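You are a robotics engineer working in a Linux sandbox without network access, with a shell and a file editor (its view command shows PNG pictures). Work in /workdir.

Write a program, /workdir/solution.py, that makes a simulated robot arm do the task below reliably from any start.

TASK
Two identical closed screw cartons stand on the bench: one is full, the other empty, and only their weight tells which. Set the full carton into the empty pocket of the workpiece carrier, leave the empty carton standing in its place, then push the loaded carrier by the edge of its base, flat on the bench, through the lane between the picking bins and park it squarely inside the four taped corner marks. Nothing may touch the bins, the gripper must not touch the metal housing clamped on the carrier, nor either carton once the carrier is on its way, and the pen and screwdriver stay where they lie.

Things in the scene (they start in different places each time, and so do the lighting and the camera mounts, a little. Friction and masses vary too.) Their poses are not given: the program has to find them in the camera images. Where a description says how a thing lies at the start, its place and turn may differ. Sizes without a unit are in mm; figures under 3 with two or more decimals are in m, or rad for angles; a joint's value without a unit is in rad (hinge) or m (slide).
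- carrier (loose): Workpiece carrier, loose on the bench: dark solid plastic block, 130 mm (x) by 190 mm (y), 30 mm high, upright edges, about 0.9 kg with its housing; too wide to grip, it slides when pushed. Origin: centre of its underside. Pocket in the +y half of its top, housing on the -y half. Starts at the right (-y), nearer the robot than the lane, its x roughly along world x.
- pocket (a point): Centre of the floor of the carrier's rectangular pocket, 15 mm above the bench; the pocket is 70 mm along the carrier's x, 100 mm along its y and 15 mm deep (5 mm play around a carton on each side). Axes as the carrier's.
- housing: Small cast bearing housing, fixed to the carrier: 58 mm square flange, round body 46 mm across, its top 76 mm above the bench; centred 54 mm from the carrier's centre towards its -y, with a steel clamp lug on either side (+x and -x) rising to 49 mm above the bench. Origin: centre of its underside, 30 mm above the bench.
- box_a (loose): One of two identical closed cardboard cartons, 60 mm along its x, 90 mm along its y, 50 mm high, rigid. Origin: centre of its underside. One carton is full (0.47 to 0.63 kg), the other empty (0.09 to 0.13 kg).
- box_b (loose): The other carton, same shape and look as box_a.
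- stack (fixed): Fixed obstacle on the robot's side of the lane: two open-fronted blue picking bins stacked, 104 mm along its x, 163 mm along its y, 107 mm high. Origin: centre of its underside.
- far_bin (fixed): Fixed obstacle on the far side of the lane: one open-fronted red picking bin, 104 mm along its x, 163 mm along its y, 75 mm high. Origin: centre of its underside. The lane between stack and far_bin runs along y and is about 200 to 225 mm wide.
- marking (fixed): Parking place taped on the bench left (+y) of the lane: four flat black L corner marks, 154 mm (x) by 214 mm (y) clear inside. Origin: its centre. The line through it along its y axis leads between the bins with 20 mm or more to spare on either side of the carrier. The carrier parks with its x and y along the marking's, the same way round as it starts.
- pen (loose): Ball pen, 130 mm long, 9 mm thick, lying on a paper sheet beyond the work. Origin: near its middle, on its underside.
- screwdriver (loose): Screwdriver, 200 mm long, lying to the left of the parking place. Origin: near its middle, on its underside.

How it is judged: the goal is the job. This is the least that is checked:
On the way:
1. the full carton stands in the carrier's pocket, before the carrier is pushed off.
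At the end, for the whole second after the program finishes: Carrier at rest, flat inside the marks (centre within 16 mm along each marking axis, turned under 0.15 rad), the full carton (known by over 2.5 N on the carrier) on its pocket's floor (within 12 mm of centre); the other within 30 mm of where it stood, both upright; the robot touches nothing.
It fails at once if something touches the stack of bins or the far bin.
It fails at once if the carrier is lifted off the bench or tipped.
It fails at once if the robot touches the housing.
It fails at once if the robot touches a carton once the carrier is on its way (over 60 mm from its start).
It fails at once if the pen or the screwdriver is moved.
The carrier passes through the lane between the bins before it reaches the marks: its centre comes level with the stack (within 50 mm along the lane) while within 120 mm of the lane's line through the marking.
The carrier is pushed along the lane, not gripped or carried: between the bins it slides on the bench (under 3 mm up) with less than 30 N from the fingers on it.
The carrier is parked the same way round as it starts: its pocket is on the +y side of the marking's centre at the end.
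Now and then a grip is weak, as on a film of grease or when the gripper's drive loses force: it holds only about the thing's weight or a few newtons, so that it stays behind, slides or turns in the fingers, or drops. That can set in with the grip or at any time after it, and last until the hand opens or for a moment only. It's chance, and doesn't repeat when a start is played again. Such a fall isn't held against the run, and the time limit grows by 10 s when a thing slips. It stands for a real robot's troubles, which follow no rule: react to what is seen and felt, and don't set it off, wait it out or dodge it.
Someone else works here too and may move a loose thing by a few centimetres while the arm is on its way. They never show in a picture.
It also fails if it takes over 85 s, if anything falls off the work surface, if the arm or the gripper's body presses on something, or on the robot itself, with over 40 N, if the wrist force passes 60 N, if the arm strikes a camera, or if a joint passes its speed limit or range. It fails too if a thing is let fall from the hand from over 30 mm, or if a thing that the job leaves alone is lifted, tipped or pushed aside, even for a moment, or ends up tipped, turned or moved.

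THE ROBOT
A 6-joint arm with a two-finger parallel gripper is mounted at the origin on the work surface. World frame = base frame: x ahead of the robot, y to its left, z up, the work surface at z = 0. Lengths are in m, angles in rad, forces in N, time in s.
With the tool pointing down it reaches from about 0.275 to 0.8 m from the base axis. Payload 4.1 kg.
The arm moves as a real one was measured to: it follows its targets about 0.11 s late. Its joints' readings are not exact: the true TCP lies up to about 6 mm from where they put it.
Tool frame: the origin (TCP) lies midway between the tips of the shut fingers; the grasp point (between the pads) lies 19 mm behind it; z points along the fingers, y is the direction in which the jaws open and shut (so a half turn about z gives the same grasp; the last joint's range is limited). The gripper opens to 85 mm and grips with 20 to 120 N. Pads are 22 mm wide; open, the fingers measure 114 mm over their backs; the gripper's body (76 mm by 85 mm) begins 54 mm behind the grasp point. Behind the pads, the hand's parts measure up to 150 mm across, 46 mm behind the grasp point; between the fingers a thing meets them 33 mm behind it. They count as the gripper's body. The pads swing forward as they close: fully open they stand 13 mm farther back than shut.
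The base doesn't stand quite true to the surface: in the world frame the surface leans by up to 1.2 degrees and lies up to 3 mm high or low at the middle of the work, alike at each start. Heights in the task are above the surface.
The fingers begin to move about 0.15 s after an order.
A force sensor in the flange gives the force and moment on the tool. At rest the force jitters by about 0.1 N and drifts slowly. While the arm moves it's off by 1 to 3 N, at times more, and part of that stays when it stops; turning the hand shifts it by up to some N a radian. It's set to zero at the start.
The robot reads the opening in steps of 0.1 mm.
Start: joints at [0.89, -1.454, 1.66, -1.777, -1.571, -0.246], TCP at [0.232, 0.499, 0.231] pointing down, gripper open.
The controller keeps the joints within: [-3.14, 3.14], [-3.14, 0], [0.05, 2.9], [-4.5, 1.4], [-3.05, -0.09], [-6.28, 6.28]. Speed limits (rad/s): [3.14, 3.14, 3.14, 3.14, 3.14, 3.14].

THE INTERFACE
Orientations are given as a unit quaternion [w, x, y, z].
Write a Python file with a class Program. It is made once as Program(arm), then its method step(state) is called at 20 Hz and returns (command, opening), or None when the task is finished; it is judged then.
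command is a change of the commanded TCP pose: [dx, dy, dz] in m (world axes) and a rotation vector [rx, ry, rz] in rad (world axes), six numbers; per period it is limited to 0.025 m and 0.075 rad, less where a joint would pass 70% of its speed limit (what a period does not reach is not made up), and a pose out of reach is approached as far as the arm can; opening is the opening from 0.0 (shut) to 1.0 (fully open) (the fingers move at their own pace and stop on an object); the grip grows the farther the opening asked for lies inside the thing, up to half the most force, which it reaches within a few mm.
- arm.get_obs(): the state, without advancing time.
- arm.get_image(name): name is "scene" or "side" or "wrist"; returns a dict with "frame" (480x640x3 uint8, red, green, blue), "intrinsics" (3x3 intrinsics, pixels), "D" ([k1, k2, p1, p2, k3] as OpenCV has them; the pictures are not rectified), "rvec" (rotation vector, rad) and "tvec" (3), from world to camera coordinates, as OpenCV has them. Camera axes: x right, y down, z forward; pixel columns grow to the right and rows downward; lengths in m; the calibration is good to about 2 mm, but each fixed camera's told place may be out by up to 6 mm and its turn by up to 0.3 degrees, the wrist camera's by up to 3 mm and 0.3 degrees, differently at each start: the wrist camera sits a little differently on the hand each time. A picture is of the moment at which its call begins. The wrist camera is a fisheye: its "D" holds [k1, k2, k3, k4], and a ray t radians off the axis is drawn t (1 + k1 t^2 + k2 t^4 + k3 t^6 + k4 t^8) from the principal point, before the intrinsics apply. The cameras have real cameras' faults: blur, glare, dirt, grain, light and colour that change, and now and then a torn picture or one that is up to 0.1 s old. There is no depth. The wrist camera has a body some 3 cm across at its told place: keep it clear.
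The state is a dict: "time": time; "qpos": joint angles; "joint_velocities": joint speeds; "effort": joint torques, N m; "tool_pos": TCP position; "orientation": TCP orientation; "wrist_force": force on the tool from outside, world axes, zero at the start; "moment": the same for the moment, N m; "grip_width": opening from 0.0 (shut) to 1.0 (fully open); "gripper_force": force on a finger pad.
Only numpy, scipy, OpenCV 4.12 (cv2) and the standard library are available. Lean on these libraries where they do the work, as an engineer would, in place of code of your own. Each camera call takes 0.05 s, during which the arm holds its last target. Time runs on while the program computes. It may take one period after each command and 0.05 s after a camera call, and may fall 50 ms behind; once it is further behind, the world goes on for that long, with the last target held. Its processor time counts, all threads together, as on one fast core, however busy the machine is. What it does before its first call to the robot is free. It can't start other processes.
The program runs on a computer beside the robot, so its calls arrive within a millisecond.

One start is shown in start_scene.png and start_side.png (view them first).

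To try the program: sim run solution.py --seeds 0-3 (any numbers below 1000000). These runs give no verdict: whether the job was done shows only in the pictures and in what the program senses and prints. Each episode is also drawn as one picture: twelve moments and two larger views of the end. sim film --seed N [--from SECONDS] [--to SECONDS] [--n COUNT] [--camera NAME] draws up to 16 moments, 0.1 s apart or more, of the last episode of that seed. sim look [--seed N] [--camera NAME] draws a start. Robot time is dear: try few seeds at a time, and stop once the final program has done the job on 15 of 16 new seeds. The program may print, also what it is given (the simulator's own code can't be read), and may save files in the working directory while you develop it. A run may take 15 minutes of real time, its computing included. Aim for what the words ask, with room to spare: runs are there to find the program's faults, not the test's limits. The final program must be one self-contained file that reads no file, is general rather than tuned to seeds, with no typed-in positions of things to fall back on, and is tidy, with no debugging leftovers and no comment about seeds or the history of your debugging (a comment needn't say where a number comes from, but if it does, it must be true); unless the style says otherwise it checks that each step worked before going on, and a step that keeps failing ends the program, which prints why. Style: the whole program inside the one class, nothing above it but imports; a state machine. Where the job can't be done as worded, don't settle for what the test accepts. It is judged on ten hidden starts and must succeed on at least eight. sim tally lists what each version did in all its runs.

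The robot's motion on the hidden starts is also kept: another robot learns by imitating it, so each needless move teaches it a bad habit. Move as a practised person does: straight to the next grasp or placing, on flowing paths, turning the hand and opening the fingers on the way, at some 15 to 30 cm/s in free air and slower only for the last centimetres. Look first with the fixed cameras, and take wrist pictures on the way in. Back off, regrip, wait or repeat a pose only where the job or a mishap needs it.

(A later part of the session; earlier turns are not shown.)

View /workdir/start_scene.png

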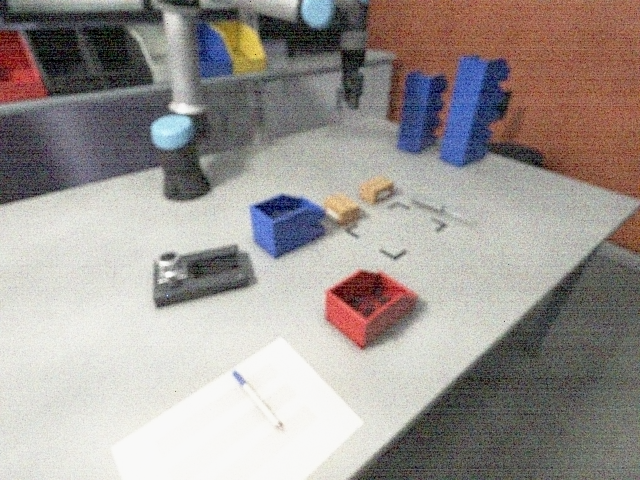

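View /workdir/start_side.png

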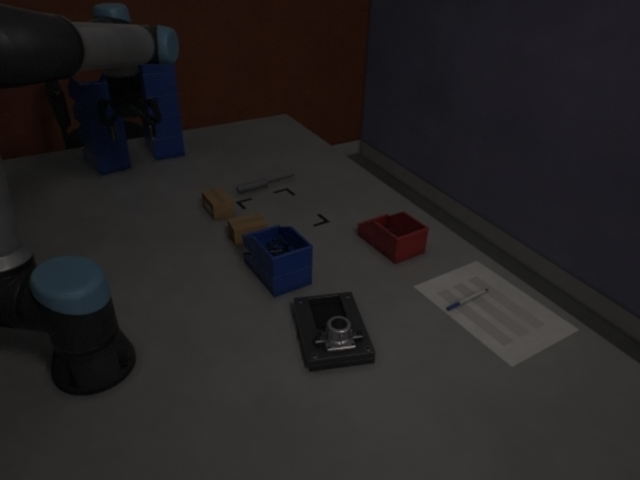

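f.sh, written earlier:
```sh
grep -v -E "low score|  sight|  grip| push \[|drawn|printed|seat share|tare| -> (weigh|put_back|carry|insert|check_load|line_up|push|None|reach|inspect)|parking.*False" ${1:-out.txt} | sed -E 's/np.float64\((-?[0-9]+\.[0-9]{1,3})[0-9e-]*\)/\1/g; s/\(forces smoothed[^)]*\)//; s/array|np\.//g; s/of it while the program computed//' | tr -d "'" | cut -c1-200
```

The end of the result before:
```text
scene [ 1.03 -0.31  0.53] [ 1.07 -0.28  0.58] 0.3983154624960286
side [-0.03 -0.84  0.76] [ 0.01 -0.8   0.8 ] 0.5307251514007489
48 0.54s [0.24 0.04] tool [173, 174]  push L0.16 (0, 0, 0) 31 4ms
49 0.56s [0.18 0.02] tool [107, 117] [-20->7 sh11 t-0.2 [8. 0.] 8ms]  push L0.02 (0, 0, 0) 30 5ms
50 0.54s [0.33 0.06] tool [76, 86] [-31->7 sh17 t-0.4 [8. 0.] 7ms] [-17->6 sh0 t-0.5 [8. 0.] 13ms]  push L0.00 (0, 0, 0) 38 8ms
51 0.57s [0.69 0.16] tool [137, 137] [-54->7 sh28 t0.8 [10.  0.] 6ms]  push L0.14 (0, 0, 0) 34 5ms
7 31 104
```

```bash
cd /workdir && sim run solution.py --seeds 200-215 > fin1.txt; cut -c1-230 fin1.txt | sed -E 's/\(forces smoothed[^)]*\)//' | grep -v printed; sim tally | tail -2
cat > ends2.py <<'EOF'
import sys,re,cv2,numpy as np
ims=[]
for s,p in re.findall(r'seed (\d+) drawn, picture: (\S+)',open(sys.argv[1]).read()):
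    im=cv2.imread(p)[675:].copy();cv2.putText(im,s,(5,60),0,1.2,(0,255,0),3);ims.append(cv2.resize(im,None,fx=.8,fy=.8,interpolation=cv2.INTER_AREA))
while len(ims)%8: ims.append(ims[0]*0)
for k in range(0,len(ims),8): cv2.imwrite('pics/e%d.png'%(k//8),np.vstack([np.hstack(ims[i:i+2]) for i in range(k,k+8,2)]))
EOF
python3 ends2.py fin1.txt
```

```text
seed 200: ran (26.32 s, 0.42 s of it while the program computed)
  peaks : {'wrist_N': 13.77, 'joint_speed': 0.58}
    The empty carton blocks the parking place: setting it down 6 mm aside, turned by -0.1 rad.
    Done: the loaded carrier is parked, 7 mm across, -1 mm along and -0.00 rad off centre.
seed 201: ran (28.79 s, 0.49 s of it while the program computed)
  peaks : {'wrist_N': 14.74, 'joint_speed': 0.47}
    The empty carton blocks the parking place: setting it down 28 mm aside, turned by 0.7 rad.
    Done: the loaded carrier is parked, 6 mm across, -1 mm along and -0.01 rad off centre.
seed 202: ran (32.13 s, 0.48 s of it while the program computed)
  peaks : {'wrist_N': 13.21, 'joint_speed': 0.51}
    The empty carton blocks the parking place: setting it down 0 mm aside, turned by -1.0 rad.
    Stopped: the carrier and the marks can't be seen together.
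seed 203: ran (20.37 s, 0.42 s of it while the program computed)
  peaks : {'wrist_N': 10.54, 'joint_speed': 0.5}; upsets: ['carrier was moved 23 mm at 6.0 s']
    Done: the loaded carrier is parked, 2 mm across, -2 mm along and -0.00 rad off centre.
seed 204: ran (24.44 s, 0.44 s of it while the program computed)
  peaks : {'wrist_N': 14.04, 'joint_speed': 0.53}
    Done: the loaded carrier is parked, 1 mm across, -1 mm along and -0.00 rad off centre.
seed 205: ran (17.64 s, 0.39 s of it while the program computed)
  peaks : {'wrist_N': 13.81, 'joint_speed': 0.34}; upsets: ['carrier was moved 21 mm at 5.7 s']
    Done: the loaded carrier is parked, 1 mm across, -2 mm along and -0.00 rad off centre.
seed 206: ran (18.42 s, 0.47 s of it while the program computed)
  peaks : {'wrist_N': 11.51, 'joint_speed': 0.51}; upsets: ['carrier was moved 22 mm at 6.3 s']
    Done: the loaded carrier is parked, 1 mm across, -2 mm along and 0.00 rad off centre.
seed 207: ran (6.54 s, 0.49 s of it while the program computed)
  peaks : {'wrist_N': 9.85, 'joint_speed': 0.44}
    Stopped: the empty carton stands so far inside the parking place that the carrier can't be parked unless the carton leaves its place.
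seed 208: ran (21.86 s, 0.61 s of it while the program computed)
  peaks : {'wrist_N': 11.96, 'joint_speed': 0.54}
    Done: the loaded carrier is parked, 1 mm across, 2 mm along and 0.00 rad off centre.
seed 209: ran (6.6 s, 0.5 s of it while the program computed)
  peaks : {'wrist_N': 10.65, 'joint_speed': 0.32}
    Stopped: the empty carton stands so far inside the parking place that the carrier can't be parked unless the carton leaves its place.
seed 210: ran (10.77 s, 0.47 s of it while the program computed)
  peaks : {'wrist_N': 12.6, 'joint_speed': 0.33}; upsets: ['carrier was moved 23 mm at 6.9 s']
    Stopped: there is no safe way to push the carrier through the lane.
seed 211: ran (24.52 s, 0.42 s of it while the program computed)
  peaks : {'wrist_N': 14.08, 'joint_speed': 0.55}; upsets: ['carrier was moved 22 mm at 9.7 s']
    Done: the loaded carrier is parked, 1 mm across, -2 mm along and 0.00 rad off centre.
seed 212: ran (25.13 s, 0.53 s of it while the program computed)
  peaks : {'wrist_N': 12.91, 'joint_speed': 0.5}
    The carton slides in the fingers: setting it down.
    The carton has to be gripped again.
    Done: the loaded carrier is parked, -1 mm across, 3 mm along and -0.00 rad off centre.
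seed 213: ran (22.53 s, 0.43 s of it while the program computed)
  peaks : {'wrist_N': 10.9, 'joint_speed': 0.49}
    Done: the loaded carrier is parked, 1 mm across, -1 mm along and -0.00 rad off centre.
seed 214: ran (22.93 s, 0.38 s of it while the program computed)
  peaks : {'wrist_N': 11.54, 'joint_speed': 0.49}; upsets: ['carrier was moved 24 mm at 6.2 s']
    Done: the loaded carrier is parked, 2 mm across, -1 mm along and -0.01 rad off centre.
seed 215: ran (6.3 s, 0.4 s of it while the program computed)
  peaks : {'wrist_N': 9.91, 'joint_speed': 0.17}
    Stopped: the empty carton stands so far inside the parking place that the carrier can't be parked unless the carton leaves its place.
seed 200 drawn, picture: /workdir/pics/film_118_200.png
seed 201 drawn, picture: /workdir/pics/film_118_201.png
seed 202 drawn, picture: /workdir/pics/film_118_202.png
seed 203 drawn, picture: /workdir/pics/film_118_203.png
seed 204 drawn, picture: /workdir/pics/film_118_204.png
seed 205 drawn, picture: /workdir/pics/film_118_205.png
seed 206 drawn, picture: /workdir/pics/film_118_206.png
seed 207 drawn, picture: /workdir/pics/film_118_207.png
seed 208 drawn, picture: /workdir/pics/film_118_208.png
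seed 209 drawn, picture: /workdir/pics/film_118_209.png
seed 210 drawn, picture: /workdir/pics/film_118_210.png
seed 211 drawn, picture: /workdir/pics/film_118_211.png
seed 212 drawn, picture: /workdir/pics/film_118_212.png
seed 213 drawn, picture: /workdir/pics/film_118_213.png
seed 214 drawn, picture: /workdir/pics/film_118_214.png
seed 215 drawn, picture: /workdir/pics/film_118_215.png
16 run
version 15, dev.py: 12 runs, on seeds 112-123; peak wrist force 17 N, highest fall 0 mm, largest shift of a thing to be left alone 0 mm
version 16, solution.py as it stands: 16 runs, on seeds 200-215; peak wrist force 15 N, highest fall 0 mm, largest shift of a thing to be left alone 0 mm
```

View /workdir/pics/e0.png

View /workdir/pics/e1.png

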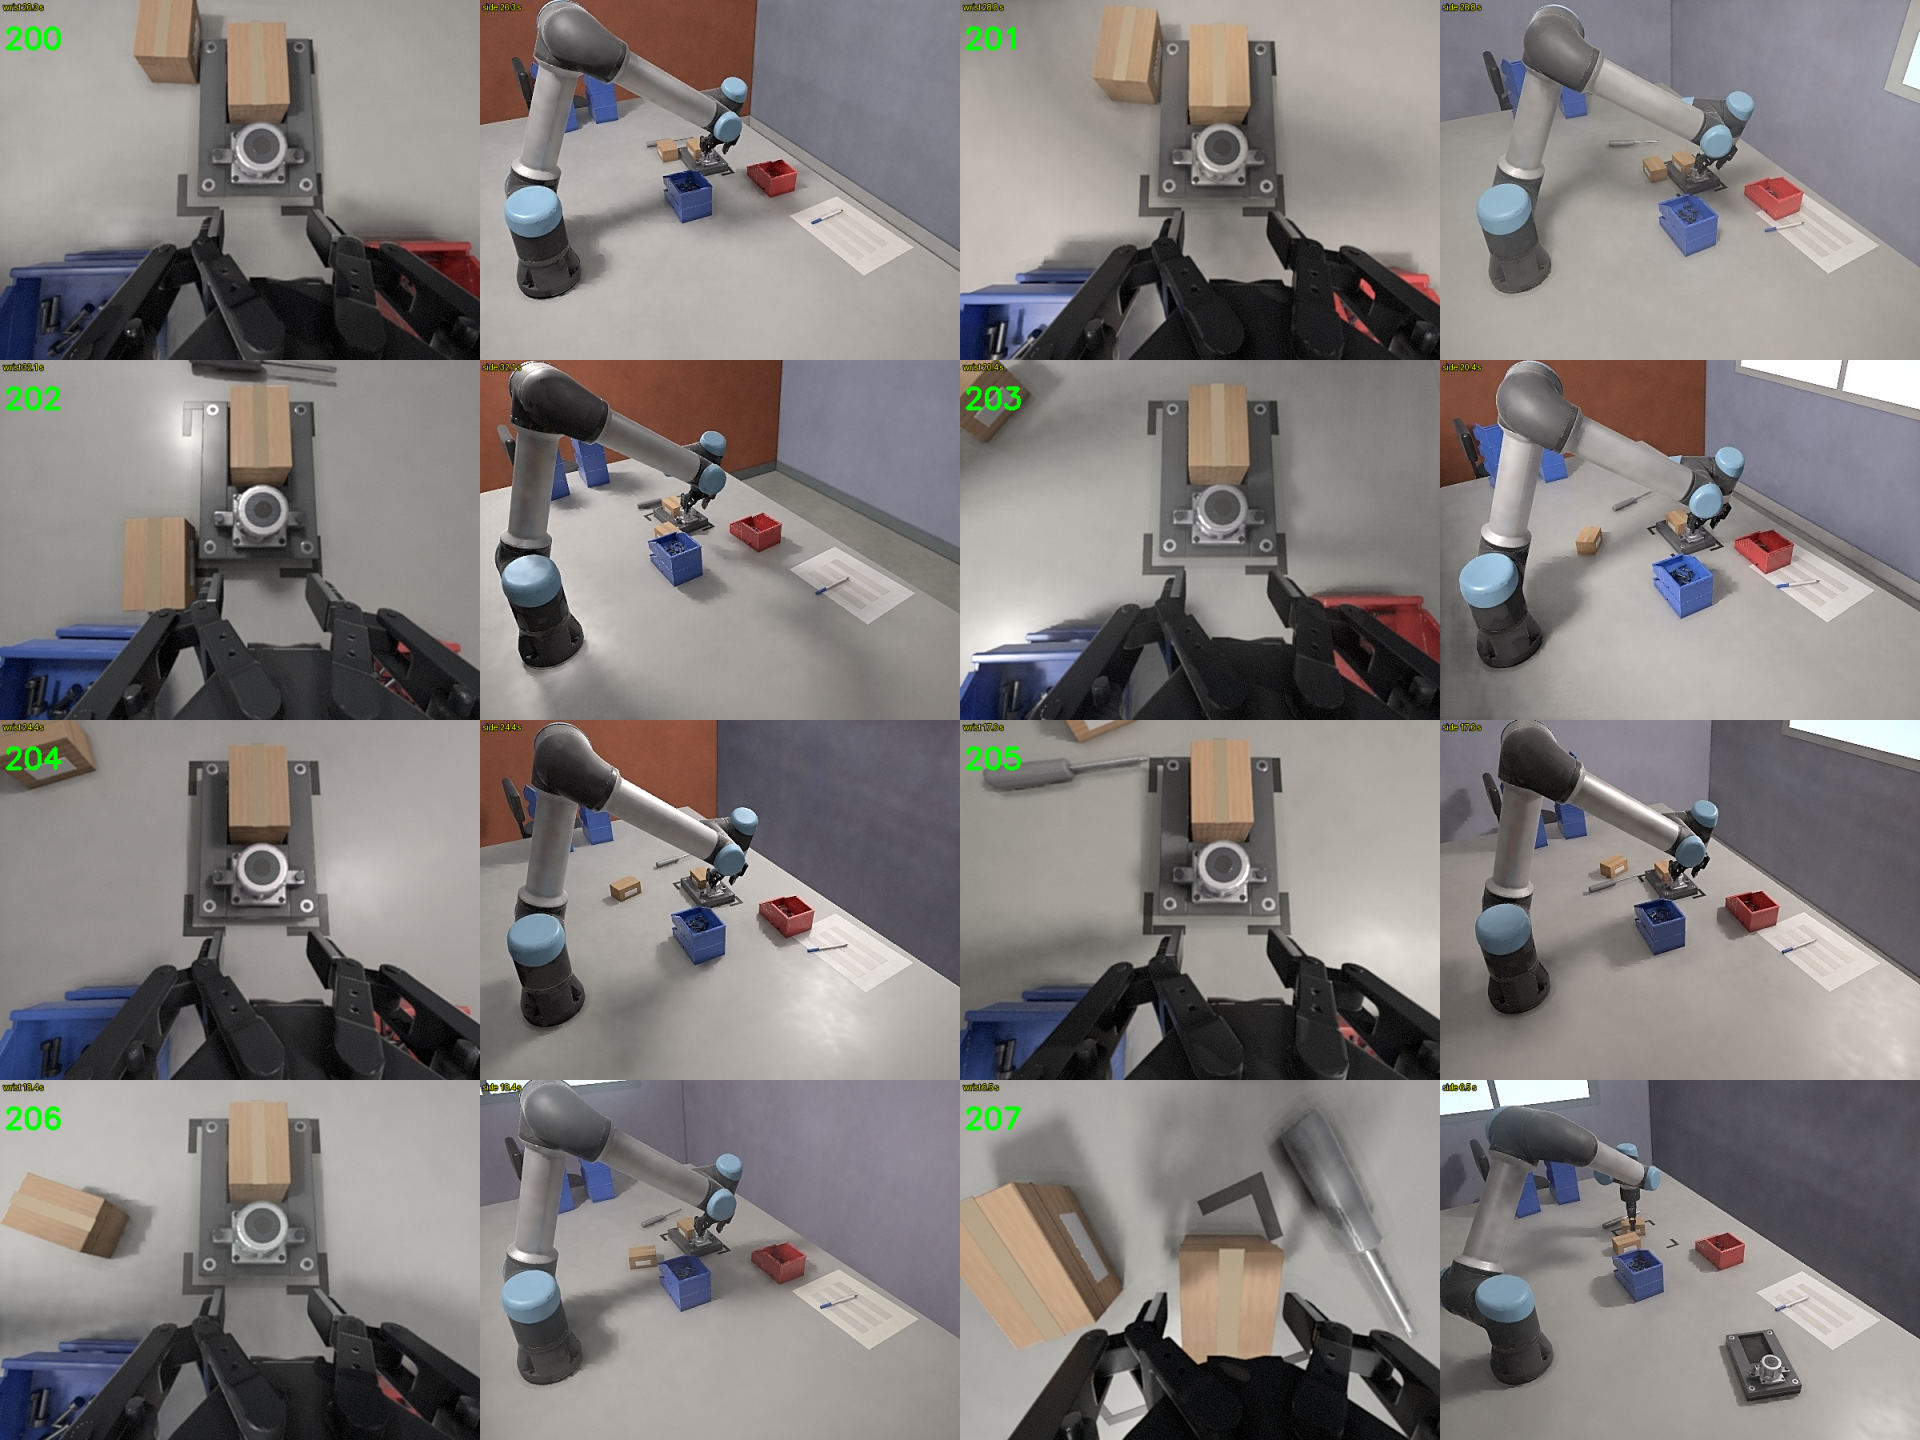

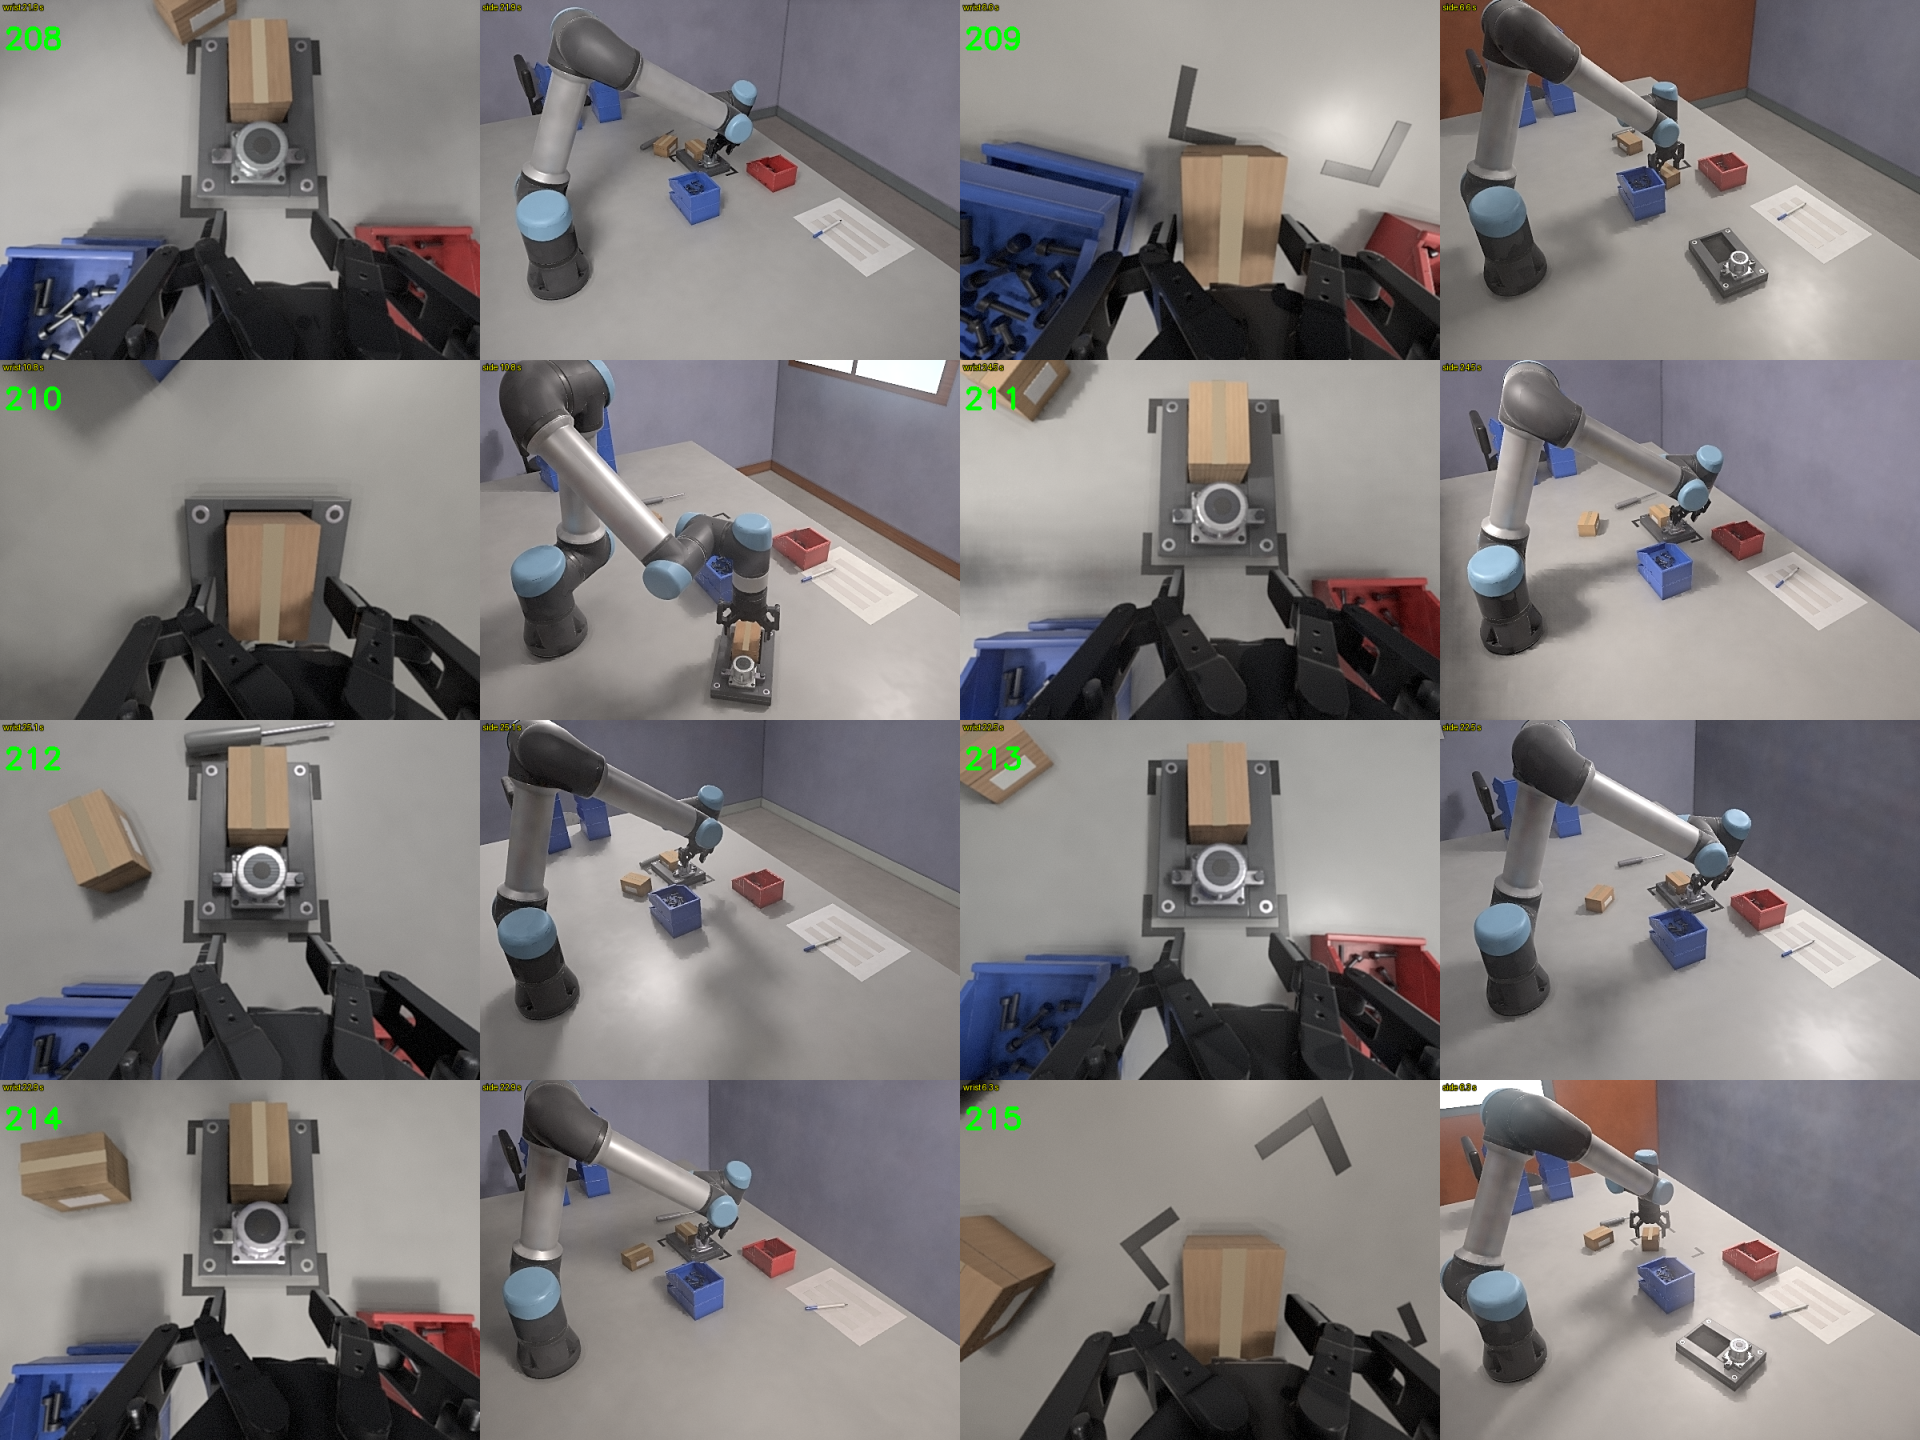

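```bash
cd /workdir && sim run dev.py --seeds 202,207,209,210,215 > out.txt; sh f.sh; grep -E "parking \{" out.txt | sed -E 's/np.float64//g' | cut -c1-260; awk '/^seed 202/,/^seed 207/' out.txt | sed -n '/inspect/,$p' | cut -c1-150; cat t8.py
```

```text
seed 202: ran (32.43 s, 0.53 s )
  peaks : {wrist_N: 13.17, joint_speed: 0.51}
    0.10 register [[0.0004, -0.0123, 0.0579]]
    0.10 PARK [-0.023, 0.013] box_a tool [0.049, 0.055]
    2.48 grasp {along: 0.016, height: 0.019, opening: 0.84, room: 0.009}
    4.33 WEIGHT box_a 1.7692
    4.33 parking {cost: 0.030, offset: ([0.008, 0.   ]), pose: ([0.4591618 , 0.26843927, 1.64222168]), moved: True_, room: 0.007, tool_room: 0.045} [0.0, 0.0, -1.0]
    The empty carton blocks the parking place: setting it down 0 mm aside, turned by -1.0 rad.
    8.13 grasp {along: 0.0, height: 0.019, opening: 0.96, room: 0.022}
    10.08 WEIGHT box_b 5.3357
    15.08 touch 0.0011 [-1.0068, 3.0632, 2.5231]
    15.43 SEAT [0.0009, 0.0004, 0.0065, 0.0017, 0.0111] 0.0116
    15.53 plan {cost: 0.296, drift: 0.0, bend: 3.199, length: 0.14, offset: -0.018, swerve: (0, 0, 0), room: 0.031}
    20.08 plan {cost: 2.985, drift: 0.0, bend: -0.0, length: 0.0, offset: 0.0, swerve: (0, 0, 0), room: 0.030}
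    Stopped: the carrier and the marks cant be seen together.
    /workdir/d/r98651.pkl
seed 207: ran (6.45 s, 0.4 s )
  peaks : {wrist_N: 9.86, joint_speed: 0.44}
    0.10 register [[0.0003, 0.0008, -0.0607], [0.003, -0.0034, 0.0209]]
    0.10 PARK [-0.082, -0.019] box_a tool [0.024, 0.063]
    2.50 grasp {along: 0.0, height: 0.019, opening: 0.96, room: 0.022}
    4.45 WEIGHT box_a 2.2058
    Stopped: the empty carton stands so far inside the parking place that the carrier cant be parked unless the carton leaves its place.
    /workdir/d/r86092.pkl
seed 209: ran (6.52 s, 0.42 s )
  peaks : {wrist_N: 10.76, joint_speed: 0.32}
    0.10 register [[-0.0158, -0.002, -0.0183]]
    0.10 PARK [-0.066, -0.035] box_a tool [0.092, 0.116]
    2.62 grasp {along: -0.008, height: 0.019, opening: 0.84, room: 0.001}
    4.47 WEIGHT box_a 0.8271
    Stopped: the empty carton stands so far inside the parking place that the carrier cant be parked unless the carton leaves its place.
    /workdir/d/r31186.pkl
seed 210: ran (10.78 s, 0.48 s )
  peaks : {wrist_N: 13.02, joint_speed: 0.33}; upsets: [carrier was moved 23 mm at 6.8 s]
    0.10 register [[-0.0031, -0.0091, -0.0346], [-0.0065, -0.0105, 0.0047]]
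    0.10 PARK [-0.049, 0.097] box_a tool [0.213, 0.215]
    2.56 grasp {along: 0.0, height: 0.019, opening: 0.96, room: 0.080}
    4.51 WEIGHT box_a 5.0748
    8.96 touch 0.0011 [-1.3043, 2.4025, 3.1083]
    9.31 SEAT [0.0005, 0.0003, 0.0016, 0.0015, -0.0058] 0.0066
    9.41 plan {cost: 1.341, drift: 0.15, bend: 4.488, length: 0.275, offset: -0.035, swerve: (-0.03, 0.06, -0.5), room: 0.002}
    Stopped: there is no safe way to push the carrier through the lane.
    /workdir/d/r96471.pkl
seed 215: ran (6.42 s, 0.52 s )
  peaks : {wrist_N: 9.94, joint_speed: 0.17}
    0.10 register [[0.002, -0.0076, -0.0546], [-0.0049, -0.0088, 0.0237]]
    0.10 PARK [-0.076, 0.08] box_a tool [0.14, 0.153]
    2.42 grasp {along: 0.0, height: 0.019, opening: 0.96, room: 0.071}
    4.37 WEIGHT box_a 1.4527
    Stopped: the empty carton stands so far inside the parking place that the carrier cant be parked unless the carton leaves its place.
    /workdir/d/r75659.pkl
5 run
    4.33 parking {'cost': (0.030399999999999993), 'offset': array([0.008, 0.   ]), 'pose': array([0.4591618 , 0.26843927, 1.64222168]), 'moved': np.True_, 'room': (0.0072570276859044575), 'tool_room': (0.04521353209545544)} [0.0, 0.0, -1.0]
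    15.53 parking {'cost': (0.0064), 'offset': array([0.008, 0.   ]), 'pose': array([0.4591618 , 0.26843927, 1.64222168]), 'moved': np.False_, 'room': (0.006588607500574731), 'tool_room': (0.0458560577239771)}
    4.45 parking {'cost': (0.7440019598538737), 'offset': array([ 0.  , -0.01]), 'pose': array([0.53349366, 0.46590532, 2.72792933]), 'moved': np.False_, 'room': (-0.07350024498173421), 'tool_room': (0.033391559698598555)} [0.0, 0.0, 0.0]
    4.47 parking {'cost': (0.6845053329266195), 'offset': array([0.01, 0.  ]), 'pose': array([0.53728712, 0.16843094, 1.72626988]), 'moved': np.False_, 'room': (-0.06091617878491426), 'tool_room': (0.093385766765896)} [0.0, 0.0, 0.0]
    9.41 parking {'cost': (0.0), 'offset': array([0, 0]), 'pose': array([0.38567113, 0.36348185, 0.07541167]), 'moved': np.False_, 'room': (0.10436654689871395), 'tool_room': (0.2236023910653281)}
    4.37 parking {'cost': (0.6792227082314969), 'offset': array([0.01, 0.  ]), 'pose': array([0.55606612, 0.30867267, 1.00680336]), 'moved': np.False_, 'room': (-0.06540283852893711), 'tool_room': (0.140276783763689)} [0.0, 0.0, 0.0]
    29.83 -> inspect
    30.63   sight carrier [0.5575, 0.3745, 0.0475, -0.0031, 0.0] share 0.80 0.58 slack 0.00021 z 0.0893
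    30.63   sight marking [0.549, 0.3759, 0.042, -0.0028, 0.0] share 0.64 0.63 slack 0.00067 z 0.0893
    30.73   sight carrier [0.5574, 0.3745, 0.0475, -0.0031, 0.0] share 0.78 0.58 slack 0.00022 z 0.0899
    30.73   sight marking [0.5491, 0.3759, 0.0417, -0.0031, 0.0] share 0.57 0.58 slack 0.00022 z 0.0899
    30.83   sight carrier [0.5575, 0.3745, 0.0472, -0.0031, 0.0] share 0.80 0.59 slack 0.00021 z 0.09
    30.83   sight marking [0.5492, 0.3759, 0.0415, -0.0031, 0.0] share 0.54 0.55 slack 0.00023 z 0.09
    30.93   sight carrier [0.5576, 0.3745, 0.0469, -0.0032, 0.0] share 0.81 0.59 slack 0.00021 z 0.09
    30.93   sight marking [0.5492, 0.3759, 0.0415, -0.0031, 0.0] share 0.58 0.55 slack 0.00023 z 0.09
    Stopped: the carrier and the marks can't be seen together.
    30.93 -> None
    /workdir/d/r98651.pkl
seed 207: ran (6.45 s, 0.4 s of it while the program computed)
seed 202 drawn, picture: /workdir/pics/film_123_202.png
seed 207 drawn, picture: /workdir/pics/film_123_207.png
import pickle,glob,cv2,numpy as np,time,sys
from dev import Program
from t1 import draw
np.set_printoptions(precision=3,suppress=True,linewidth=160)
D=[pickle.load(open(f,'rb')) for f in sorted(glob.glob('d/g*.pkl'))]+[pickle.load(open(f,'rb'))['fixed'] for f in sorted(glob.glob('d/p*.pkl'))]
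class Arm:
    def __init__(s,d): s.d=d
    def get_obs(s): return D[0]['obs']
    def get_image(s,n): return s.d.get(n,D[0]['wrist'])
ims=[];bad=0;nb=0
for i,d in enumerate(D):
    P=Program(Arm(d));P.log=lambda *a:None;t=time.process_time()
    try: next(P.action);print('FAIL')
    except StopIteration: pass
    t=time.process_time()-t
    o=dict(P.poses);s=f'{i} {t:.2f}s {np.round(P.dbg,2)} tool {[int(1e3*P.parking_room(p,h)) for p,h,_ in P.screwdriver()]} '
    for n in('box_a','box_b'):
        r=P.parking_room(o[n],P.CARTON);P.grasp=g=P.plan_grasp(n)
        if g.room<.011 or g.height>.02: s+=f'G({g.room*1e3:.0f},{g.along},{g.height},{g.opening}) '
        if r<.006:
            P.stood[n]=o[n];t=time.process_time();k=P.plan_parking(n,True);t=time.process_time()-t;e=k.pose-o[n];bad+=k.room<0;nb+=1
            s+=f'[{r*1e3:.0f}->{k.room*1e3:.0f} sh{np.hypot(*e[:2])*1e3:.0f} t{e[2]:.1f} {k.offset*1e3} {t*1e3:.0f}ms] '
    t=time.process_time();p=P.plan_push(.15);t=time.process_time()-t
    print(s,f'push L{p.length:.2f} {p.swerve} {p.room*1e3:.0f} {t*1e3:.0f}ms')
    v=P.make_view('scene',d['scene']);m=o['marking']
    img=d['scene']['frame'][:,:,::-1];img=np.uint8(np.clip(img*(140/np.median(img[200:])),0,255));img=cv2.resize(img,None,fx=1.6,fy=1.6)
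    if 'screwdriver' in o: draw(P,img,v,'screwdriver',P.frame(*o['screwdriver']),[],1.6)
    ims.append(cv2.getRectSubPix(img,(270,170),tuple(P.project(v,np.array([[m[0]-.04,m[1]+.14,0]]))[0]*1.6)))
print(bad,nb,2*len(D))
ims+=[ims[0]*0]*4
cv2.imwrite('pics/w2.png',np.vstack([np.hstack(ims[j*7:j*7+7]) for j in range(8)]))
```

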